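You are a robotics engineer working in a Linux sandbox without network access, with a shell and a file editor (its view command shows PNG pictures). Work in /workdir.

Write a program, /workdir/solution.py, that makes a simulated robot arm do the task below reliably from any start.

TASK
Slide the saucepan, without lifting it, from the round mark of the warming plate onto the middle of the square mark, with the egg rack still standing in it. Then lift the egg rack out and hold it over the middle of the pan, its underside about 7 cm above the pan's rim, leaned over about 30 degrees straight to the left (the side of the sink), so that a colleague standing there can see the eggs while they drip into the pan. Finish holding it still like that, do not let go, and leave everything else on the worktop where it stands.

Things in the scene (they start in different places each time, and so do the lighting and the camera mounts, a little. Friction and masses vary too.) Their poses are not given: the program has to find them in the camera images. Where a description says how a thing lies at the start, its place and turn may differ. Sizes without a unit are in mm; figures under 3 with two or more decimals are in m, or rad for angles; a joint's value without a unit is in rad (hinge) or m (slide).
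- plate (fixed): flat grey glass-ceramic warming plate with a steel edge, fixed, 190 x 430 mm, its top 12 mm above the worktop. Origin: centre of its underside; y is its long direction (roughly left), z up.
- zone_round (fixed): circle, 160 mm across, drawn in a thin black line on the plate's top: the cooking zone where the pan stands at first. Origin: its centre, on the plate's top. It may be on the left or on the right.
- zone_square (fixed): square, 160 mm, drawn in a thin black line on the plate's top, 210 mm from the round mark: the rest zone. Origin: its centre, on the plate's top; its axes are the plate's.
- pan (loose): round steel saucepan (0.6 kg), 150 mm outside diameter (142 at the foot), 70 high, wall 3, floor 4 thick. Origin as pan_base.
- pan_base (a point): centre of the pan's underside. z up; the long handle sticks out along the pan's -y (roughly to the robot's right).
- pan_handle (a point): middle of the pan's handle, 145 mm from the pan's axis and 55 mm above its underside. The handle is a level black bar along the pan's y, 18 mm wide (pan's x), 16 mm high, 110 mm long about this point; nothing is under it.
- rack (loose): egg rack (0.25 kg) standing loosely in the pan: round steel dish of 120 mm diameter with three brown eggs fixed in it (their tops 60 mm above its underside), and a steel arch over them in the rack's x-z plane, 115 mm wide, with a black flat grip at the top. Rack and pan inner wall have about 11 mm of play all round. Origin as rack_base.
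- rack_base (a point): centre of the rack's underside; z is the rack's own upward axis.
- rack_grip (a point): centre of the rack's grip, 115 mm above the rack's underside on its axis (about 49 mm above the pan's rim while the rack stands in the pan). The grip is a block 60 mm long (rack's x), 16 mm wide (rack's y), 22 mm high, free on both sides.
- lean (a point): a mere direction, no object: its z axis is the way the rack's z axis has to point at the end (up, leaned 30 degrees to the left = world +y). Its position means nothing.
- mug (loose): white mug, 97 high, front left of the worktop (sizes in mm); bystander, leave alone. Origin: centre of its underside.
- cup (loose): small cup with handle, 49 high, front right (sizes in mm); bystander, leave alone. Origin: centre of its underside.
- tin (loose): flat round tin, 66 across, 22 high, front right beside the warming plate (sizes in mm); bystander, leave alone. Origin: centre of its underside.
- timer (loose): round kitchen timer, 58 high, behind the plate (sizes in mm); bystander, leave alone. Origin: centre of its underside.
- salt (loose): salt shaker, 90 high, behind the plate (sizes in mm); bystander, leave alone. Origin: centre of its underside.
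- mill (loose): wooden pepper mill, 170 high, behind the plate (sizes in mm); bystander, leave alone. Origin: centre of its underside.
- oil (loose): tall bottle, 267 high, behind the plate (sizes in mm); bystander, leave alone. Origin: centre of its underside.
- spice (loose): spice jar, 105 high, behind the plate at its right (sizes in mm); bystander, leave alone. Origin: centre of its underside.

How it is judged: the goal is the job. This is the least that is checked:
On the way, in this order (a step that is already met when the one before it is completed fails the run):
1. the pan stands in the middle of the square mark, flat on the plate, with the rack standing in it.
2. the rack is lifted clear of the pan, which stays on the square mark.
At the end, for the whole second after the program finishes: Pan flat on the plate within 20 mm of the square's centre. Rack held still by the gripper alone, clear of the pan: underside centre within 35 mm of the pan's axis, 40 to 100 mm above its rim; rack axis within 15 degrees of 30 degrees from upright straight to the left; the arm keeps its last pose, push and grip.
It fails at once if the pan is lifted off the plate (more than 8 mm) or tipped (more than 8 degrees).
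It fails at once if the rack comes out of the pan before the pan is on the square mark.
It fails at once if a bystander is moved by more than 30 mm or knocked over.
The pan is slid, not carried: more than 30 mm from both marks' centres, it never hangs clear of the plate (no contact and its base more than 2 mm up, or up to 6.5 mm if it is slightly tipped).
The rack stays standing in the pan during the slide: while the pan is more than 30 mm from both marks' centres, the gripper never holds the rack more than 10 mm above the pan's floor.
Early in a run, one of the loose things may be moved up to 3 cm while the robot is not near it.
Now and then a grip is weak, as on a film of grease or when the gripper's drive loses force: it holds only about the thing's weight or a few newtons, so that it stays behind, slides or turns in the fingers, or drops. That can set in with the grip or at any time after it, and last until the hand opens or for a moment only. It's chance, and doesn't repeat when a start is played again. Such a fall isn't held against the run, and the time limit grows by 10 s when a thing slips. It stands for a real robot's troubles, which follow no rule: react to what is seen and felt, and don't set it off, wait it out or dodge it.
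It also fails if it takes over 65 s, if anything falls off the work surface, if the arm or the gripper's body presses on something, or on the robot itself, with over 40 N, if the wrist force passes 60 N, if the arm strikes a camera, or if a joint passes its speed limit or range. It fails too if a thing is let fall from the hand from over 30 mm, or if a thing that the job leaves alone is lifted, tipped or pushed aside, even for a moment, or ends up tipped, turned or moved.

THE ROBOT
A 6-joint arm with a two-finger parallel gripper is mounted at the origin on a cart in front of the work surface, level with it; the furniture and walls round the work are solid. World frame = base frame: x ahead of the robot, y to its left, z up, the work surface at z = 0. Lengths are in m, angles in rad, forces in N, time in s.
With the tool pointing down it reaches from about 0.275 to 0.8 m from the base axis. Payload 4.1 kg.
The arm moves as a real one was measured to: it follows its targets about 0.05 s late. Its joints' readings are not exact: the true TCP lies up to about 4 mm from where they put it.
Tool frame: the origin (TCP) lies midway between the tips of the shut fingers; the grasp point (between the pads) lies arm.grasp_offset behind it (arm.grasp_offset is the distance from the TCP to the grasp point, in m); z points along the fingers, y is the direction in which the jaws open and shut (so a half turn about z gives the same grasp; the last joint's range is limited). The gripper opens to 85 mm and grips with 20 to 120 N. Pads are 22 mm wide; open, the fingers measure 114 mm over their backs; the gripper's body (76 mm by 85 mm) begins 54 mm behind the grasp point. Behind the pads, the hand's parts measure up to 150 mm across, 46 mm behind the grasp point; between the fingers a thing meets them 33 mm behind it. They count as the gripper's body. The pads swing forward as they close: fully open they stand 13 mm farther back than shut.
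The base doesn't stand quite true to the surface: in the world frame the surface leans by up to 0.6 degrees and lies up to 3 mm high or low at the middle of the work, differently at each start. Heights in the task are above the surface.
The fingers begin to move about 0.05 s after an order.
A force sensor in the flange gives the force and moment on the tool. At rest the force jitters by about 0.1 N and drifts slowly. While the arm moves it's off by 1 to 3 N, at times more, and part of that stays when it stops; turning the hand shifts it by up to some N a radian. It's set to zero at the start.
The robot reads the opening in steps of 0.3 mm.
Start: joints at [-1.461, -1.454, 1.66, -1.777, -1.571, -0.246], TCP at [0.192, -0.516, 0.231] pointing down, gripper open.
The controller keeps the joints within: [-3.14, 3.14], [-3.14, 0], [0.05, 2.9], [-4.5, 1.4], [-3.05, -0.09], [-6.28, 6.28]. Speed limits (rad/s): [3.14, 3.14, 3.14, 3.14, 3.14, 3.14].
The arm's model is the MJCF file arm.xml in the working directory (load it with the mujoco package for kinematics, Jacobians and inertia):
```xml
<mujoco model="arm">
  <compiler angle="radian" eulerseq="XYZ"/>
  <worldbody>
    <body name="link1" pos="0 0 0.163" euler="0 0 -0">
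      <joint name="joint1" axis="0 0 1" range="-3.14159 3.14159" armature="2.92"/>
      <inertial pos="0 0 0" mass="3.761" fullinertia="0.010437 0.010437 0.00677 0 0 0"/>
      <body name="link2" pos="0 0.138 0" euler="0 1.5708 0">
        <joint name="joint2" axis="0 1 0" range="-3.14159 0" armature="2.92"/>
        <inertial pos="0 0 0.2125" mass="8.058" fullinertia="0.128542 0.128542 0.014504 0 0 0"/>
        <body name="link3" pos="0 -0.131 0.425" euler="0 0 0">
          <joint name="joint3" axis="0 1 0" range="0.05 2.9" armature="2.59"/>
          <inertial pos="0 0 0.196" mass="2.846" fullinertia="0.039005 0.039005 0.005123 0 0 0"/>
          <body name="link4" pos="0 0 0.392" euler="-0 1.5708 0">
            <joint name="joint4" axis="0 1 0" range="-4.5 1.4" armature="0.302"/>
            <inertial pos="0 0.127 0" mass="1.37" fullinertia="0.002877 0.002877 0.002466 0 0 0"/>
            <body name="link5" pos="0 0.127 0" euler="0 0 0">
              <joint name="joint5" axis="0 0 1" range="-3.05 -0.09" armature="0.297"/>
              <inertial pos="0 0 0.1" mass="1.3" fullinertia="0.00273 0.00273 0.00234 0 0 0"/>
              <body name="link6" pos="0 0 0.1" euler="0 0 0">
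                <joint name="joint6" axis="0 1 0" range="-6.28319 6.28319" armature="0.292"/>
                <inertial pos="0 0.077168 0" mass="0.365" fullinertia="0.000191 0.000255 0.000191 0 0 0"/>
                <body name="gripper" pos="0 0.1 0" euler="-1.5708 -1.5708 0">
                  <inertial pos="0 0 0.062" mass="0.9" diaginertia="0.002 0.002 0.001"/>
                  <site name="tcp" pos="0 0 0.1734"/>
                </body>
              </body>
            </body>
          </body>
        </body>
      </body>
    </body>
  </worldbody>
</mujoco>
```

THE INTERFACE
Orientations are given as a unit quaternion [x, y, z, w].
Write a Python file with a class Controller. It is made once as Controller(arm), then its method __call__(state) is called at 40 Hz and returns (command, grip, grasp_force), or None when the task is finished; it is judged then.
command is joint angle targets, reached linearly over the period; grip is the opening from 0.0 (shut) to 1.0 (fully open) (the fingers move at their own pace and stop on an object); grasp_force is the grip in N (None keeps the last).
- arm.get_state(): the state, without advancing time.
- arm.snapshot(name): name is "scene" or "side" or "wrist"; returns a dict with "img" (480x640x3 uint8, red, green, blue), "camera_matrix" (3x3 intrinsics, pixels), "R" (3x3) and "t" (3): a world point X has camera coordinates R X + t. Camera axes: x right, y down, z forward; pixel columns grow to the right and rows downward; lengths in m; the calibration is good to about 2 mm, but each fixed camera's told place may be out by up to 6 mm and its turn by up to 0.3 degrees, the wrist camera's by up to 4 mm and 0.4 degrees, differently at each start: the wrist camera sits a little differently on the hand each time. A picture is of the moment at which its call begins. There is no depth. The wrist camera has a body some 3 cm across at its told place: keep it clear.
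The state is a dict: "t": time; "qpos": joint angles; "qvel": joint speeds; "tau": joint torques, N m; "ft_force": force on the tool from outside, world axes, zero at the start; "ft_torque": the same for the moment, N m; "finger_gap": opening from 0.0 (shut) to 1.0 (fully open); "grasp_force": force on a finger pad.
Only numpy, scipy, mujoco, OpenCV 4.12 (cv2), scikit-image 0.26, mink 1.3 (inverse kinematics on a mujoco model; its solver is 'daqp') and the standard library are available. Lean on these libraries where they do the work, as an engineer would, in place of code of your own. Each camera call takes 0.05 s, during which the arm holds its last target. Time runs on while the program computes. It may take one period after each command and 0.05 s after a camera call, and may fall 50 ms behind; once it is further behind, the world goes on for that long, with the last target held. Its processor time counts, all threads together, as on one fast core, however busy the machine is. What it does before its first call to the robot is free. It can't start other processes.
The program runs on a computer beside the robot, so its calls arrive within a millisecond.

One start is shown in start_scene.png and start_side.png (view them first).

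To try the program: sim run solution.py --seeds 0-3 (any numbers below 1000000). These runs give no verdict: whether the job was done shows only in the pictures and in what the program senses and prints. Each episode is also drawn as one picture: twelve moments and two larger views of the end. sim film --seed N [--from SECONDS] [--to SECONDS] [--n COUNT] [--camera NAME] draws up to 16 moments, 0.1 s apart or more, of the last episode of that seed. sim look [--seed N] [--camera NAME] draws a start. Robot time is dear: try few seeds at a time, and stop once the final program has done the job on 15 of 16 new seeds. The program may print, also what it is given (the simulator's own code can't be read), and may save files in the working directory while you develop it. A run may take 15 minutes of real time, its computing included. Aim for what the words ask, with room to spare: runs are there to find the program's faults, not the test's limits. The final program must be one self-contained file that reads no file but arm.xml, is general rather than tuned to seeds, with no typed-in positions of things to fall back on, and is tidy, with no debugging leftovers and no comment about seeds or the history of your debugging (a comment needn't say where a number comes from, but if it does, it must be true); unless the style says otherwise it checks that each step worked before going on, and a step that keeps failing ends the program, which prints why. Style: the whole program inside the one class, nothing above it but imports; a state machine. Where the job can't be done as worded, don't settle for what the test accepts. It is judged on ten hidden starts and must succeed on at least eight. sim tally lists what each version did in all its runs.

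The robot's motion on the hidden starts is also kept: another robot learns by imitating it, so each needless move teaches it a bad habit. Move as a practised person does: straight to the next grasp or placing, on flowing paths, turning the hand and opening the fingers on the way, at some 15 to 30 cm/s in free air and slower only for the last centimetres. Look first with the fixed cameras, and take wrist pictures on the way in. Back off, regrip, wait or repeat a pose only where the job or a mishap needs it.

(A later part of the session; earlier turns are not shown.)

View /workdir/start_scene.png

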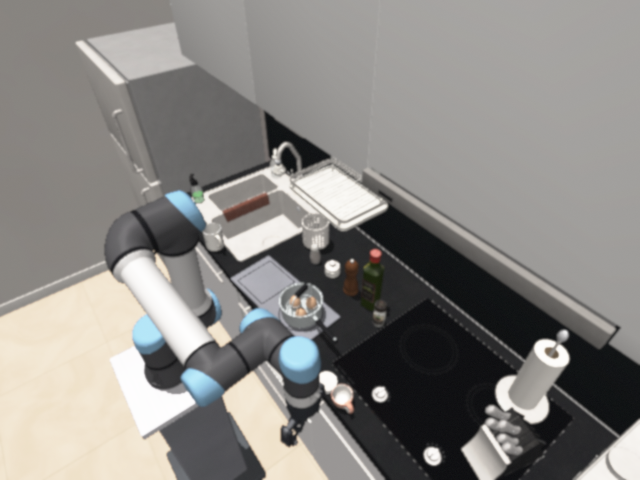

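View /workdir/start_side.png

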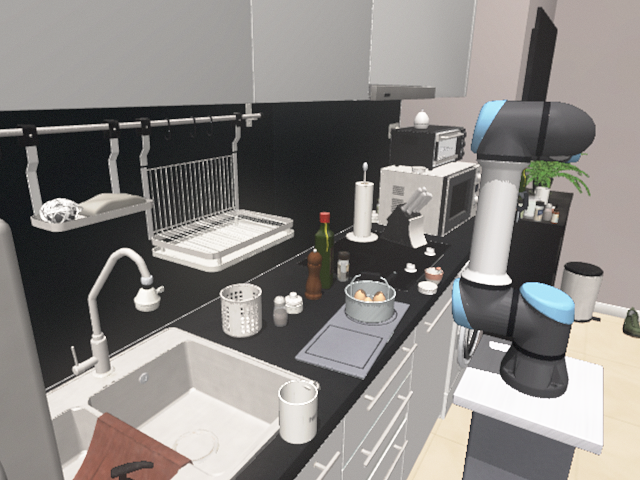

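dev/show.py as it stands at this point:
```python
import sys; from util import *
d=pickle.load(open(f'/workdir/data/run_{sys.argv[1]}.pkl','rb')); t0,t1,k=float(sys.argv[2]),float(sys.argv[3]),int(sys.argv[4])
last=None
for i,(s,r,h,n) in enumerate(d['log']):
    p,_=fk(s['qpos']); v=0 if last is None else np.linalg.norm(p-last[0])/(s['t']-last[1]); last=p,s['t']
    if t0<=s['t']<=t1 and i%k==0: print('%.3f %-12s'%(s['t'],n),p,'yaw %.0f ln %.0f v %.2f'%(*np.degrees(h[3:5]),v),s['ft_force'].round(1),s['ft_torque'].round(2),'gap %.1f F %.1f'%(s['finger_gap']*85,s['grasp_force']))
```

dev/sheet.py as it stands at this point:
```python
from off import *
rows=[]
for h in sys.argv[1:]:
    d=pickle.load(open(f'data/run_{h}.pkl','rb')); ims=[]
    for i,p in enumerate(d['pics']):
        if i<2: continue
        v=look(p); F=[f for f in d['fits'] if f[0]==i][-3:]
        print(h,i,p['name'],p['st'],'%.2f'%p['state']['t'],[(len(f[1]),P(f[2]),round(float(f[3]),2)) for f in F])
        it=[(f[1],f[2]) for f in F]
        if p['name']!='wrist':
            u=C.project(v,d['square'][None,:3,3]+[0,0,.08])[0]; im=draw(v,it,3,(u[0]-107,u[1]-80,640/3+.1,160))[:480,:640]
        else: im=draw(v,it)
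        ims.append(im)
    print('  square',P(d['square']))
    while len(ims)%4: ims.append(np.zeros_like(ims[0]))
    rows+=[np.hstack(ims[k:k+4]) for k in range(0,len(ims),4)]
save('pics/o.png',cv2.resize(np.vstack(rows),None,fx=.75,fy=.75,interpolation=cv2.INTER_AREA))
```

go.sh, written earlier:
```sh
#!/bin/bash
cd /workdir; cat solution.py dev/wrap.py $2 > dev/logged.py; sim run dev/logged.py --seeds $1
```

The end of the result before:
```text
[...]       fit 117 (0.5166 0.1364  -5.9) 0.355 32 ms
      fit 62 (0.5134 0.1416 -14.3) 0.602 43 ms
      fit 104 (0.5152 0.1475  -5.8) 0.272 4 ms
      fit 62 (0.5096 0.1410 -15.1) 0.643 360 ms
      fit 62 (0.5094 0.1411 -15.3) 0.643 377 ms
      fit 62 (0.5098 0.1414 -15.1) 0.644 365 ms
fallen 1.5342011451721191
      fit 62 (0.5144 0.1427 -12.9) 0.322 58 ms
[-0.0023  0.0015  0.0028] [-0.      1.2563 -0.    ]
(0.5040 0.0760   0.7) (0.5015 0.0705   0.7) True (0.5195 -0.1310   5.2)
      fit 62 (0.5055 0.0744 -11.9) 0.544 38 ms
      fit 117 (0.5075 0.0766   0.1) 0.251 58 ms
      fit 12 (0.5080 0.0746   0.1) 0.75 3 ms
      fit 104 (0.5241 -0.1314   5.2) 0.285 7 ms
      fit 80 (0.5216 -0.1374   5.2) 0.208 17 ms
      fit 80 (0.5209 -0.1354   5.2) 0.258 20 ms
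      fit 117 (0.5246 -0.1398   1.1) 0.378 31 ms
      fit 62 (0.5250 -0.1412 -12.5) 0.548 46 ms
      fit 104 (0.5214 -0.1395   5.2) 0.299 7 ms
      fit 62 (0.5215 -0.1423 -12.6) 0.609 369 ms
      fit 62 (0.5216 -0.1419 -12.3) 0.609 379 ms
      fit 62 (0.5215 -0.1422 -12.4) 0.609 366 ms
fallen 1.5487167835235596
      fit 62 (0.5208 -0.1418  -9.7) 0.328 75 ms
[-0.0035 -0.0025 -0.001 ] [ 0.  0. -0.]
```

```bash
cd /workdir; dev/go.sh 2-5; dev/go.sh 15
```

```text
seed 2: ran (11.49 s, 0.09 s of it while the program computed)
  peaks (forces smoothed over 0.04 s; joint_speed as a share of its limit): {'wrist_N': 4.28, 'joint_speed': 0.69}
  printed:
    e9dd5e {'survey': 1, 'reach_handle': 1, 'grip_handle': 1, 'slide': 1, 'reach_rack': 1, 'grip_rack': 1, 'lift': 1} end state lift
seed 3: ran (18.47 s, 0.32 s of it while the program computed)
  peaks (forces smoothed over 0.04 s; joint_speed as a share of its limit): {'wrist_N': 3.58, 'joint_speed': 0.7}
  printed:
    10.0 s: the rack slipped
    a5c546 {'survey': 1, 'reach_handle': 1, 'grip_handle': 1, 'slide': 1, 'reach_rack': 2, 'grip_rack': 2, 'lift': 2, 'set_back': 1} end state lift
seed 4: ran (17.86 s, 0.38 s of it while the program computed)
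  peaks (forces smoothed over 0.04 s; joint_speed as a share of its limit): {'wrist_N': 3.86, 'joint_speed': 0.7}
  printed:
    9.5 s: the rack slipped
    d362bb {'survey': 1, 'reach_handle': 1, 'grip_handle': 1, 'slide': 1, 'reach_rack': 2, 'grip_rack': 2, 'lift': 2, 'set_back': 1} end state lift
seed 5: ran (11.35 s, 0.07 s of it while the program computed)
  peaks (forces smoothed over 0.04 s; joint_speed as a share of its limit): {'wrist_N': 4.07, 'joint_speed': 0.71}
  printed:
    2e901c {'survey': 1, 'reach_handle': 1, 'grip_handle': 1, 'slide': 1, 'reach_rack': 1, 'grip_rack': 1, 'lift': 1} end state lift
seed 2 drawn, picture: /workdir/pics/film_13_2.png
seed 3 drawn, picture: /workdir/pics/film_13_3.png
seed 4 drawn, picture: /workdir/pics/film_13_4.png
seed 5 drawn, picture: /workdir/pics/film_13_5.png
4 run
seed 15: ran (11.48 s, 0.06 s of it while the program computed)
  peaks (forces smoothed over 0.04 s; joint_speed as a share of its limit): {'wrist_N': 5.35, 'joint_speed': 0.7}
  printed:
    3b702e {'survey': 1, 'reach_handle': 1, 'grip_handle': 1, 'slide': 1, 'reach_rack': 1, 'grip_rack': 1, 'lift': 1} end state lift
seed 15 drawn, picture: /workdir/pics/film_14_15.png
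1 run
```

```bash
cd /workdir/dev; export OMP_NUM_THREADS=1; python show.py a5c546 8.2 14 3; echo; python show.py d362bb 7.8 13 3; python sheet.py a5c546 d362bb
```

View /workdir/pics/o.png

```text
8.200 lift         [ 0.5368 -0.1337  0.1121] yaw 9 ln 0 v 0.01 [ 0.  -1.8 -3. ] [-0.03 -0.05  0.02] gap 15.1 F 47.1
8.275 lift         [ 0.5366 -0.1337  0.1134] yaw 9 ln 0 v 0.03 [-0.5 -1.3 -3.8] [-0.02 -0.03  0.02] gap 15.1 F 47.0
8.350 lift         [ 0.5366 -0.1336  0.1168] yaw 9 ln 0 v 0.06 [ 0.2 -1.7 -4. ] [-0.02 -0.03  0.02] gap 15.1 F 47.0
8.425 lift         [ 0.5365 -0.1336  0.1227] yaw 9 ln 0 v 0.09 [-0.1 -2.3 -4. ] [-0.03 -0.04  0.02] gap 15.1 F 47.0
8.500 lift         [ 0.5362 -0.1335  0.1314] yaw 9 ln 0 v 0.13 [-0.  -1.8 -4.1] [-0.03 -0.04  0.02] gap 15.1 F 47.0
8.575 lift         [ 0.5358 -0.1333  0.1426] yaw 9 ln 0 v 0.16 [ 0.7 -1.7 -4.1] [-0.03 -0.05  0.02] gap 15.1 F 47.0
8.650 lift         [ 0.5352 -0.133   0.1561] yaw 9 ln -0 v 0.19 [ 0.3 -1.2 -3.3] [-0.03 -0.04  0.  ] gap 15.1 F 47.0
8.725 lift         [ 0.5346 -0.1326  0.1709] yaw 9 ln -0 v 0.20 [ 0.4 -1.7 -4.2] [-0.06 -0.04  0.01] gap 15.1 F 47.0
8.800 lift         [ 0.5339 -0.1318  0.1864] yaw 9 ln -1 v 0.21 [-0.6 -2.  -3.3] [-0.08 -0.02  0.02] gap 15.1 F 47.0
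8.875 lift         [ 0.5333 -0.1302  0.2013] yaw 9 ln -3 v 0.20 [-0.6 -2.9 -3. ] [-0.06 -0.01  0.01] gap 15.1 F 47.0
8.950 lift         [ 0.533  -0.1275  0.2149] yaw 9 ln -5 v 0.18 [ 0.1 -2.5 -2.5] [ 0.01 -0.02  0.01] gap 15.1 F 47.1
9.025 lift         [ 0.5328 -0.1235  0.2262] yaw 9 ln -8 v 0.15 [ 0.6 -2.1 -2.6] [ 0.13 -0.02  0.01] gap 15.1 F 47.1
9.100 lift         [ 0.5328 -0.1185  0.2347] yaw 9 ln -11 v 0.12 [ 0.8 -2.1 -2.3] [ 0.27 -0.01  0.02] gap 15.1 F 47.1
9.175 lift         [ 0.5327 -0.1126  0.2399] yaw 9 ln -15 v 0.10 [ 0.2 -2.3 -1.6] [ 0.45 -0.02  0.01] gap 15.1 F 47.1
9.250 lift         [ 0.5328 -0.1062  0.2422] yaw 9 ln -19 v 0.09 [-0.5 -1.7 -1.9] [ 0.64 -0.02  0.02] gap 15.1 F 47.1
9.325 lift         [ 0.5327 -0.1001  0.242 ] yaw 9 ln -22 v 0.08 [-0.8 -2.3 -2.5] [ 0.86 -0.01  0.01] gap 15.1 F 47.1
9.400 lift         [ 0.5327 -0.0945  0.2402] yaw 9 ln -25 v 0.07 [-0.3 -1.5 -2.4] [ 1.03 -0.01  0.02] gap 15.1 F 47.1
9.475 lift         [ 0.5326 -0.09    0.2381] yaw 9 ln -27 v 0.06 [-0.3 -1.7 -2.7] [ 1.18 -0.01  0.02] gap 15.1 F 47.1
9.550 lift         [ 0.5326 -0.0867  0.2364] yaw 9 ln -29 v 0.04 [-0.3 -1.4 -2.7] [ 1.27 -0.02  0.02] gap 15.1 F 47.1
9.625 lift         [ 0.5326 -0.0846  0.2353] yaw 9 ln -30 v 0.03 [-0.1 -1.  -2.9] [ 1.32 -0.03  0.02] gap 15.1 F 47.1
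9.700 lift         [ 0.5326 -0.0836  0.2346] yaw 9 ln -30 v 0.01 [-0.6 -1.5 -2.9] [ 1.32 -0.01  0.03] gap 15.1 F 47.1
9.775 lift         [ 0.5326 -0.0833  0.2345] yaw 9 ln -30 v 0.00 [-0.2 -1.6 -2.6] [ 1.3  -0.02  0.03] gap 15.1 F 47.1
9.850 lift         [ 0.5327 -0.0834  0.2345] yaw 9 ln -30 v 0.00 [-0.1 -1.7 -2.6] [ 1.28 -0.01  0.03] gap 15.1 F 47.1
9.925 lift         [ 0.5327 -0.0835  0.2346] yaw 9 ln -30 v 0.00 [-0.1 -1.8 -2.7] [ 1.26 -0.02  0.03] gap 15.1 F 47.1
10.050 set_back     [ 0.5327 -0.0835  0.2346] yaw 9 ln -30 v 0.00 [-0.3 -1.8 -2.7] [ 1.27 -0.02  0.03] gap 15.1 F 47.1
10.175 set_back     [ 0.5326 -0.0836  0.2346] yaw 9 ln -30 v 0.00 [-0.3 -1.4 -2.7] [ 1.3  -0.01  0.02] gap 15.1 F 47.1
10.250 set_back     [ 0.5328 -0.084   0.2348] yaw 9 ln -29 v 0.01 [-0.6 -1.3 -3.5] [1.36 0.01 0.  ] gap 15.1 F 47.1
10.325 set_back     [ 0.5334 -0.0857  0.2357] yaw 9 ln -26 v 0.03 [-1.2 -0.7 -3.6] [ 1.38 -0.01 -0.01] gap 15.1 F 47.1
10.400 set_back     [ 0.5346 -0.0891  0.2373] yaw 9 ln -23 v 0.06 [-0.9  0.3 -3.7] [ 1.28 -0.07 -0.01] gap 15.1 F 47.1
10.475 set_back     [ 0.5365 -0.0945  0.2396] yaw 9 ln -19 v 0.09 [-0.8 -0.7 -3.7] [ 1.1  -0.15  0.01] gap 15.1 F 47.1
10.550 set_back     [ 0.539  -0.1015  0.2419] yaw 9 ln -15 v 0.11 [-0.6 -0.7 -2.6] [ 0.85 -0.27  0.  ] gap 15.1 F 47.1
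10.625 set_back     [ 0.5416 -0.1093  0.243 ] yaw 9 ln -11 v 0.11 [-0.2 -2.2 -3.5] [ 0.58 -0.39  0.03] gap 15.1 F 47.1
10.700 set_back     [ 0.5442 -0.1169  0.2414] yaw 9 ln -7 v 0.11 [ 0.5 -2.2 -2.2] [ 0.33 -0.52  0.05] gap 15.1 F 47.1
10.775 set_back     [ 0.5462 -0.1232  0.2366] yaw 9 ln -4 v 0.11 [-0.1 -2.2 -3. ] [ 0.14 -0.61  0.06] gap 15.1 F 47.1
10.850 set_back     [ 0.5475 -0.1276  0.2286] yaw 9 ln -3 v 0.13 [ 1.  -2.2 -2.8] [ 0.02 -0.69  0.06] gap 15.1 F 47.1
10.925 set_back     [ 0.5482 -0.1299  0.2181] yaw 9 ln -3 v 0.15 [-0.2 -2.3 -2.4] [ 0.   -0.69  0.04] gap 15.1 F 47.1
11.000 set_back     [ 0.5484 -0.1305  0.2059] yaw 9 ln -2 v 0.17 [ 0.7 -2.4 -3.1] [ 0.04 -0.69  0.04] gap 15.1 F 47.1
11.075 set_back     [ 0.5483 -0.1304  0.1931] yaw 9 ln -2 v 0.17 [-0.2 -1.1 -4.1] [ 0.1  -0.69  0.01] gap 15.1 F 47.1
11.150 set_back     [ 0.5482 -0.1302  0.1805] yaw 9 ln -2 v 0.16 [ 0.  -2.1 -3.8] [ 0.11 -0.71  0.01] gap 15.1 F 47.1
11.225 set_back     [ 0.5482 -0.1301  0.1693] yaw 9 ln -2 v 0.14 [-0.6 -1.4 -3.4] [ 0.1  -0.71  0.02] gap 15.1 F 47.1
11.300 set_back     [ 0.5481 -0.1301  0.1604] yaw 9 ln -2 v 0.11 [-0.3 -2.  -4.6] [ 0.09 -0.72  0.02] gap 15.1 F 47.0
11.375 set_back     [ 0.5481 -0.1301  0.1542] yaw 9 ln -2 v 0.07 [-0.  -1.3 -3.7] [ 0.09 -0.71  0.02] gap 15.1 F 47.0
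11.450 set_back     [ 0.5482 -0.1301  0.1507] yaw 9 ln -2 v 0.04 [-0.5 -1.2 -3.9] [ 0.1  -0.71  0.01] gap 15.1 F 47.1
11.525 set_back     [ 0.5482 -0.1301  0.1493] yaw 9 ln -2 v 0.01 [-0.2 -1.6 -3.8] [ 0.09 -0.7   0.01] gap 15.1 F 47.1
11.600 set_back     [ 0.5482 -0.1301  0.1491] yaw 9 ln -2 v 0.00 [-0.3 -1.9 -3.5] [ 0.09 -0.69  0.02] gap 15.1 F 47.1
11.725 set_back     [ 0.5482 -0.1301  0.1492] yaw 9 ln -2 v 0.00 [ 0.1 -1.6 -3.2] [ 0.08 -0.73  0.03] gap 15.1 F 47.1
11.800 set_back     [ 0.5478 -0.1302  0.1493] yaw 9 ln -2 v 0.01 [ 0.5 -1.4 -3.7] [ 0.1  -0.79  0.03] gap 15.1 F 47.1
11.875 set_back     [ 0.5462 -0.1303  0.1499] yaw 9 ln -2 v 0.03 [ 1.3 -1.4 -3.3] [ 0.09 -0.71  0.02] gap 15.1 F 47.1
11.950 set_back     [ 0.5434 -0.1306  0.1502] yaw 9 ln -1 v 0.04 [ 1.3 -1.1 -3.1] [ 0.06 -0.53  0.02] gap 15.1 F 47.1
12.025 set_back     [ 0.5398 -0.131   0.1488] yaw 9 ln -1 v 0.06 [-0.1 -2.  -2.6] [ 0.03 -0.28  0.02] gap 15.1 F 47.1
12.100 set_back     [ 0.5363 -0.1314  0.1446] yaw 9 ln -0 v 0.08 [-1.2 -1.9 -1.9] [-0.   -0.06  0.01] gap 15.1 F 47.1
12.175 set_back     [ 0.5338 -0.1316  0.1379] yaw 9 ln -0 v 0.10 [-1.  -1.8 -2. ] [-0.02  0.05  0.02] gap 15.1 F 47.1
12.250 set_back     [ 0.5325 -0.1317  0.1304] yaw 9 ln -0 v 0.10 [-0.9 -1.8 -2.7] [-0.03  0.06  0.02] gap 15.1 F 47.0
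12.325 set_back     [ 0.5323 -0.1317  0.1238] yaw 9 ln -0 v 0.08 [ 0.  -1.7 -3.6] [-0.02 -0.01  0.01] gap 15.1 F 47.0
12.400 set_back     [ 0.5324 -0.1317  0.1193] yaw 9 ln -0 v 0.05 [-0.1 -1.8 -3.2] [-0.03 -0.02  0.02] gap 15.1 F 47.0
12.475 set_back     [ 0.5325 -0.1317  0.1173] yaw 9 ln -0 v 0.02 [-0.5 -1.8 -3.8] [-0.02 -0.01  0.01] gap 15.1 F 47.0
12.550 set_back     [ 0.5325 -0.1317  0.1169] yaw 9 ln -0 v 0.00 [-0.4 -1.6 -3.3] [-0.02 -0.03  0.01] gap 15.1 F 47.0
12.625 set_back     [ 0.5326 -0.1317  0.117 ] yaw 9 ln -0 v 0.00 [-0.3 -1.9 -0.5] [-0.02 -0.01  0.02] gap 17.5 F 0.0
12.700 reach_rack   [ 0.5328 -0.1318  0.1173] yaw 9 ln -0 v 0.00 [-0.6 -1.7 -0.4] [-0.02 -0.01  0.01] gap 28.5 F 0.0
12.775 reach_rack   [ 0.5327 -0.1317  0.1175] yaw 9 ln -0 v 0.01 [-0.2 -1.6 -0.7] [-0.   -0.    0.01] gap 39.7 F 0.0
12.850 reach_rack   [ 0.5326 -0.1317  0.1194] yaw 9 ln -0 v 0.04 [-0.2 -1.8 -1.8] [-0.02 -0.02  0.02] gap 41.9 F 0.0
12.925 reach_rack   [ 0.5325 -0.1317  0.1255] yaw 9 ln -0 v 0.10 [ 0.3 -1.6 -2.4] [-0.03 -0.02  0.02] gap 41.9 F 0.0
13.000 reach_rack   [ 0.5325 -0.1317  0.1364] yaw 9 ln -0 v 0.17 [-0.3 -1.5 -1.6] [-0.02 -0.01  0.02] gap 41.9 F 0.0
13.075 reach_rack   [ 0.5326 -0.1317  0.1509] yaw 9 ln -0 v 0.20 [-0.3 -2.5 -0.6] [-0.01 -0.02  0.02] gap 41.9 F 0.0
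13.150 reach_rack   [ 0.5328 -0.1318  0.1662] yaw 9 ln -0 v 0.20 [ 0.5 -1.8 -0.4] [-0.02 -0.03  0.01] gap 41.9 F 0.0
13.225 reach_rack   [ 0.5329 -0.1318  0.1792] yaw 9 ln -0 v 0.16 [-0.8 -1.8  0.7] [-0.03  0.01  0.01] gap 49.5 F 0.0
13.300 reach_rack   [ 0.533  -0.1319  0.1874] yaw 9 ln -0 v 0.08 [-0.5 -1.8  0.9] [-0.01 -0.01  0.02] gap 50.1 F 0.0
13.375 reach_rack   [ 0.5331 -0.1319  0.1888] yaw 9 ln -0 v 0.01 [ 0.3 -1.7  1.3] [-0.02 -0.01  0.02] gap 50.1 F 0.0
13.500 reach_rack   [ 0.5328 -0.1318  0.1829] yaw 9 ln -0 v 0.04 [ 0.3 -1.2  1.1] [-0.02 -0.02  0.02] gap 50.1 F 0.0
13.575 reach_rack   [ 0.5328 -0.1318  0.178 ] yaw 9 ln -0 v 0.07 [-0.5 -1.6 -1.8] [-0.01 -0.01  0.  ] gap 50.1 F 0.0
13.650 reach_rack   [ 0.5326 -0.1317  0.1755] yaw 9 ln 0 v 0.02 [ 0.3 -1.3 -1.1] [-0.02 -0.01  0.01] gap 50.1 F 0.0
13.992 reach_rack   [ 0.5328 -0.1318  0.1756] yaw 9 ln 0 v 0.00 [-0.2 -1.7  0.2] [-0.02 -0.01  0.01] gap 50.1 F 0.0

7.850 lift         [0.4877 0.0457 0.1166] yaw -19 ln -0 v 0.06 [ 2.7  3.9 -3.7] [ 0.12 -0.09  0.04] gap 15.3 F 47.5
7.925 lift         [0.4877 0.0455 0.1225] yaw -19 ln -0 v 0.09 [ 2.4  4.6 -4.2] [ 0.13 -0.1   0.04] gap 15.3 F 47.5
8.000 lift         [0.4877 0.0453 0.1312] yaw -19 ln -0 v 0.13 [ 2.2  4.9 -4.1] [ 0.13 -0.09  0.03] gap 15.3 F 47.5
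8.075 lift         [0.4878 0.0447 0.1424] yaw -19 ln -0 v 0.16 [ 2.2  3.4 -4.4] [ 0.12 -0.09  0.03] gap 15.3 F 47.5
8.150 lift         [0.488  0.0438 0.1559] yaw -19 ln -0 v 0.19 [ 2.4  3.  -3.2] [ 0.12 -0.1   0.04] gap 15.3 F 47.5
8.225 lift         [0.4882 0.0429 0.1707] yaw -19 ln -0 v 0.20 [ 2.9  3.6 -3.2] [ 0.08 -0.1   0.04] gap 15.3 F 47.5
8.300 lift         [0.4884 0.0425 0.1861] yaw -19 ln -1 v 0.21 [ 2.5  4.  -2.6] [ 0.04 -0.09  0.03] gap 15.3 F 47.5
8.375 lift         [0.4886 0.043  0.2011] yaw -19 ln -3 v 0.20 [ 1.8  3.3 -3.1] [ 0.07 -0.1   0.04] gap 15.3 F 47.5
8.450 lift         [0.4887 0.045  0.2147] yaw -19 ln -5 v 0.18 [ 1.5  2.9 -2.6] [ 0.12 -0.09  0.03] gap 15.3 F 47.5
8.525 lift         [0.4888 0.0486 0.226 ] yaw -19 ln -8 v 0.15 [ 1.2  2.6 -3.2] [ 0.24 -0.08  0.04] gap 15.3 F 47.5
8.600 lift         [0.4888 0.0536 0.2344] yaw -19 ln -11 v 0.12 [ 2.   2.8 -3.3] [ 0.4  -0.09  0.04] gap 15.3 F 47.5
8.675 lift         [0.4888 0.0595 0.2397] yaw -19 ln -15 v 0.10 [ 2.6  3.4 -2.6] [ 0.6  -0.09  0.04] gap 15.3 F 47.5
8.750 lift         [0.4888 0.0658 0.242 ] yaw -19 ln -19 v 0.09 [ 2.3  4.  -3.5] [ 0.78 -0.07  0.03] gap 15.3 F 47.5
8.825 lift         [0.4887 0.0719 0.2417] yaw -19 ln -22 v 0.08 [ 2.3  4.4 -3.5] [ 1.   -0.06  0.04] gap 15.3 F 47.6
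8.900 lift         [0.4887 0.0775 0.24  ] yaw -19 ln -25 v 0.07 [ 2.6  5.1 -3.8] [ 1.2  -0.08  0.05] gap 15.3 F 47.6
8.975 lift         [0.4886 0.0819 0.2379] yaw -19 ln -27 v 0.06 [ 2.9  4.8 -4.5] [ 1.36 -0.07  0.05] gap 15.3 F 47.6
9.050 lift         [0.4886 0.0852 0.2362] yaw -19 ln -29 v 0.04 [ 1.6  4.7 -4.1] [ 1.44 -0.07  0.05] gap 15.3 F 47.6
9.125 lift         [0.4886 0.0873 0.235 ] yaw -19 ln -30 v 0.03 [ 2.4  4.4 -4.1] [ 1.51 -0.07  0.06] gap 15.3 F 47.6
9.200 lift         [0.4887 0.0883 0.2345] yaw -19 ln -30 v 0.01 [ 2.1  4.7 -4.1] [ 1.52 -0.08  0.06] gap 15.3 F 47.6
9.275 lift         [0.4887 0.0886 0.2343] yaw -19 ln -30 v 0.00 [ 2.2  4.1 -4.2] [ 1.48 -0.06  0.06] gap 15.3 F 47.6
9.350 lift         [0.4887 0.0886 0.2343] yaw -19 ln -30 v 0.00 [ 1.9  3.9 -4.1] [ 1.46 -0.06  0.06] gap 15.3 F 47.6
9.425 lift         [0.4887 0.0885 0.2344] yaw -19 ln -30 v 0.00 [ 2.3  4.1 -4. ] [ 1.45 -0.06  0.06] gap 15.3 F 47.6
9.550 set_back     [0.4887 0.0885 0.2344] yaw -19 ln -30 v 0.00 [ 2.4  3.9 -4.1] [ 1.46 -0.06  0.07] gap 15.3 F 47.6
9.675 set_back     [0.4887 0.0884 0.2344] yaw -19 ln -30 v 0.00 [ 2.4  4.3 -4.2] [ 1.51 -0.07  0.07] gap 15.3 F 47.6
9.750 set_back     [0.4886 0.0879 0.2346] yaw -19 ln -28 v 0.01 [ 2.4  5.  -4.5] [ 1.57 -0.07  0.06] gap 15.3 F 47.6
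9.825 set_back     [0.4885 0.086  0.2356] yaw -19 ln -26 v 0.04 [ 2.5  5.  -4.9] [ 1.57 -0.09  0.08] gap 15.3 F 47.6
9.900 set_back     [0.4883 0.0821 0.2375] yaw -19 ln -22 v 0.07 [ 1.2  5.4 -4.5] [ 1.47 -0.08  0.07] gap 15.3 F 47.6
9.975 set_back     [0.4881 0.0762 0.2402] yaw -19 ln -18 v 0.09 [ 2.2  5.  -3.5] [ 1.25 -0.08  0.07] gap 15.3 F 47.6
10.050 set_back     [0.4879 0.0687 0.2429] yaw -19 ln -13 v 0.11 [ 0.9  4.7 -3.6] [ 0.97 -0.07  0.07] gap 15.3 F 47.6
10.125 set_back     [0.4877 0.0605 0.2445] yaw -19 ln -8 v 0.11 [ 2.3  4.5 -2.2] [ 0.62 -0.07  0.05] gap 15.3 F 47.6
10.200 set_back     [0.4875 0.0527 0.2436] yaw -19 ln -4 v 0.10 [ 2.8  4.3 -1.7] [ 0.36 -0.08  0.05] gap 15.3 F 47.5
10.275 set_back     [0.4874 0.0464 0.2395] yaw -19 ln -2 v 0.10 [ 2.1  3.1 -2.3] [ 0.15 -0.05  0.05] gap 15.3 F 47.5
10.350 set_back     [0.4873 0.0423 0.2323] yaw -19 ln -1 v 0.12 [ 2.5  3.  -3. ] [ 0.03 -0.06  0.03] gap 15.3 F 47.5
10.425 set_back     [0.4872 0.0403 0.2225] yaw -19 ln -0 v 0.14 [ 2.1  3.2 -2.8] [ 0.03 -0.05  0.04] gap 15.3 F 47.5
10.500 set_back     [0.4872 0.0399 0.2107] yaw -19 ln -0 v 0.16 [ 1.7  3.2 -3.1] [ 0.09 -0.07  0.04] gap 15.3 F 47.5
10.575 set_back     [0.4871 0.0401 0.198 ] yaw -19 ln -0 v 0.17 [ 2.2  3.7 -3.1] [ 0.13 -0.07  0.03] gap 15.3 F 47.5
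10.650 set_back     [0.487  0.0403 0.1854] yaw -19 ln -0 v 0.16 [ 2.   3.3 -3.3] [ 0.12 -0.06  0.03] gap 15.3 F 47.5
10.725 set_back     [0.4869 0.0403 0.174 ] yaw -19 ln -0 v 0.14 [ 1.7  3.5 -4. ] [ 0.13 -0.06  0.02] gap 15.3 F 47.5
10.800 set_back     [0.4869 0.0403 0.1646] yaw -19 ln -0 v 0.11 [ 2.8  3.3 -3.5] [ 0.12 -0.08  0.03] gap 15.3 F 47.5
10.875 set_back     [0.4868 0.0403 0.1578] yaw -19 ln -0 v 0.08 [ 2.2  4.  -3.7] [ 0.13 -0.07  0.04] gap 15.3 F 47.5
10.950 set_back     [0.4868 0.0403 0.1537] yaw -19 ln -0 v 0.05 [ 2.7  4.  -3.4] [ 0.12 -0.08  0.04] gap 15.3 F 47.5
11.025 set_back     [0.4869 0.0403 0.1517] yaw -19 ln -0 v 0.02 [ 2.3  3.8 -3.2] [ 0.1  -0.07  0.05] gap 15.3 F 47.5
11.100 set_back     [0.4869 0.0403 0.1512] yaw -19 ln -0 v 0.00 [ 2.3  3.8 -3. ] [ 0.11 -0.08  0.03] gap 15.3 F 47.5
11.225 set_back     [0.487  0.0403 0.1513] yaw -19 ln -0 v 0.00 [ 2.2  3.8 -2.6] [ 0.12 -0.07  0.03] gap 15.3 F 47.5
11.300 set_back     [0.4872 0.0403 0.1508] yaw -19 ln -0 v 0.01 [ 1.9  3.8 -2.3] [ 0.13 -0.03  0.04] gap 15.3 F 47.5
11.375 set_back     [0.4878 0.0403 0.1485] yaw -19 ln -0 v 0.04 [ 1.6  4.3 -2.1] [ 0.13 -0.06  0.04] gap 15.3 F 47.5
11.450 set_back     [0.4884 0.0403 0.1439] yaw -19 ln -0 v 0.07 [ 2.8  4.4 -2.5] [ 0.12 -0.09  0.04] gap 15.3 F 47.5
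11.525 set_back     [0.4887 0.0403 0.1373] yaw -19 ln 0 v 0.09 [ 2.5  3.8 -3.5] [ 0.11 -0.1   0.03] gap 15.3 F 47.5
11.600 set_back     [0.4887 0.0403 0.13  ] yaw -19 ln 0 v 0.10 [ 2.2  3.8 -3.6] [ 0.12 -0.08  0.03] gap 15.3 F 47.5
11.675 set_back     [0.4886 0.0403 0.1237] yaw -19 ln 0 v 0.08 [ 2.8  3.7 -3.6] [ 0.12 -0.09  0.03] gap 15.3 F 47.5
11.750 set_back     [0.4885 0.0403 0.1195] yaw -19 ln 0 v 0.04 [ 2.5  3.9 -3.6] [ 0.11 -0.11  0.03] gap 15.3 F 47.5
11.825 set_back     [0.4885 0.0403 0.1175] yaw -19 ln 0 v 0.02 [ 2.3  3.8 -3.2] [ 0.12 -0.09  0.05] gap 15.3 F 47.5
11.900 set_back     [0.4886 0.0403 0.1172] yaw -19 ln 0 v 0.00 [ 2.4  3.7 -3. ] [ 0.11 -0.09  0.04] gap 15.3 F 47.5
11.975 set_back     [0.4887 0.0403 0.1173] yaw -19 ln 0 v 0.00 [3.  3.7 0.2] [ 0.11 -0.09  0.04] gap 17.8 F 0.0
12.050 reach_rack   [0.4888 0.0402 0.1175] yaw -19 ln 0 v 0.00 [2.5 3.7 0.5] [ 0.12 -0.1   0.03] gap 28.5 F 0.0
12.125 reach_rack   [0.4888 0.0403 0.1177] yaw -19 ln 0 v 0.01 [ 2.4  4.1 -0.3] [ 0.12 -0.1   0.03] gap 39.7 F 0.0
12.200 reach_rack   [0.4887 0.0403 0.1197] yaw -19 ln 0 v 0.04 [ 2.6  4.  -1. ] [ 0.13 -0.08  0.02] gap 41.9 F 0.0
12.275 reach_rack   [0.4886 0.0403 0.1257] yaw -19 ln 0 v 0.10 [ 2.8  4.1 -1.3] [ 0.12 -0.09  0.02] gap 41.9 F 0.0
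12.350 reach_rack   [0.4886 0.0403 0.1365] yaw -19 ln 0 v 0.16 [ 2.9  3.8 -0.4] [ 0.12 -0.08  0.04] gap 41.9 F 0.0
12.425 reach_rack   [0.4887 0.0403 0.1509] yaw -19 ln 0 v 0.20 [ 2.   3.5 -0.7] [ 0.11 -0.09  0.03] gap 41.9 F 0.0
12.500 reach_rack   [0.4889 0.0402 0.1662] yaw -19 ln 0 v 0.20 [2.  3.3 0.6] [ 0.12 -0.1   0.05] gap 41.9 F 0.0
12.575 reach_rack   [0.489  0.0402 0.1791] yaw -19 ln 0 v 0.16 [2.4 4.  0.9] [ 0.12 -0.08  0.05] gap 49.5 F 0.0
12.650 reach_rack   [0.4891 0.0402 0.1872] yaw -19 ln 0 v 0.08 [2.9 4.1 1.7] [ 0.13 -0.08  0.04] gap 50.1 F 0.0
12.725 reach_rack   [0.4892 0.0402 0.1885] yaw -19 ln 0 v 0.01 [2.4 4.  1.6] [ 0.11 -0.08  0.04] gap 50.1 F 0.0
12.850 reach_rack   [0.4889 0.0402 0.1826] yaw -19 ln 0 v 0.04 [2.2 3.8 1.7] [ 0.13 -0.09  0.03] gap 50.1 F 0.0
12.925 reach_rack   [0.4888 0.0403 0.1777] yaw -19 ln 0 v 0.07 [ 1.9  3.7 -0.1] [ 0.12 -0.07  0.04] gap 50.1 F 0.0
13.000 reach_rack   [0.4887 0.0403 0.1753] yaw -19 ln -0 v 0.02 [ 2.4  3.8 -0.1] [ 0.12 -0.09  0.03] gap 50.1 F 0.0
a5c546 2 wrist reach_handle 2.65 [(117, '(0.5198 0.0775   7.9)', 0.29), (12, '(0.5185 0.0758   7.9)', 0.75), (104, '(0.5294 -0.1319   1.5)', 0.32)]
a5c546 3 wrist slide 3.58 [(12, '(0.5198 0.0759   7.9)', 0.73)]
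a5c546 4 wrist slide 5.45 [(12, '(0.5285 -0.1324   1.5)', 0.53)]
a5c546 5 wrist reach_rack 7.03 [(117, '(0.5328 -0.1318   0.6)', 0.34), (62, '(0.5368 -0.1338   9.5)', 0.61), (104, '(0.5283 -0.1338   1.5)', 0.31)]
a5c546 6 wrist lift 8.03 [(62, '(0.5349 -0.1346   9.5)', 0.32)]
a5c546 7 wrist lift 9.93 [(62, '(0.5424 -0.1324  15.5)', 0.31)]
a5c546 8 wrist set_back 10.05 [(62, '(0.5408 -0.1314  15.3)', 0.31)]
a5c546 9 wrist set_back 11.60 [(62, '(0.5219 -0.1350   9.5)', 0.31)]
a5c546 10 wrist reach_rack 13.40 [(62, '(0.5310 -0.1320   9.2)', 0.64), (62, '(0.5309 -0.1321   9.1)', 0.64), (104, '(0.5279 -0.1342   1.5)', 0.31)]
a5c546 11 wrist lift 15.09 [(62, '(0.5311 -0.1309   9.8)', 0.32)]
a5c546 12 wrist lift 16.99 [(62, '(0.5436 -0.1312  17.7)', 0.33)]
a5c546 13 wrist end 17.07 []
a5c546 14 side end 17.07 []
  square (0.5279 -0.1342   1.5)
d362bb 2 wrist reach_handle 1.88 [(117, '(0.4743 -0.1656   6.2)', 0.19), (12, '(0.4750 -0.1681   6.2)', 0.79), (104, '(0.4896 0.0412  -4.7)', 0.1)]
d362bb 3 wrist slide 2.85 [(12, '(0.4760 -0.1680   6.2)', 0.76)]
d362bb 4 wrist slide 4.72 [(12, '(0.4897 0.0410  -4.7)', 0.77)]
d362bb 5 wrist reach_rack 6.50 [(117, '(0.4888 0.0402  -4.0)', 0.47), (62, '(0.4880 0.0456 -18.6)', 0.57), (104, '(0.4930 0.0417  -4.7)', 0.28)]
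d362bb 6 wrist lift 7.53 [(62, '(0.4862 0.0462 -18.6)', 0.31)]
d362bb 7 wrist lift 9.43 [(62, '(0.4883 0.0387 -16.9)', 0.3)]
d362bb 8 wrist set_back 9.55 [(62, '(0.4878 0.0388 -17.1)', 0.3)]
d362bb 9 wrist set_back 11.12 [(62, '(0.4857 0.0407 -18.6)', 0.31)]
d362bb 10 wrist reach_rack 12.75 [(62, '(0.4836 0.0386 -18.9)', 0.62), (62, '(0.4840 0.0388 -18.5)', 0.62), (104, '(0.4930 0.0417  -4.7)', 0.28)]
d362bb 11 wrist lift 14.48 [(62, '(0.4847 0.0397 -18.2)', 0.31)]
d362bb 12 wrist lift 16.38 [(62, '(0.4870 0.0416 -16.3)', 0.3)]
d362bb 13 wrist end 16.46 []
d362bb 14 side end 16.46 []
  square (0.4930 0.0417  -4.7)
```

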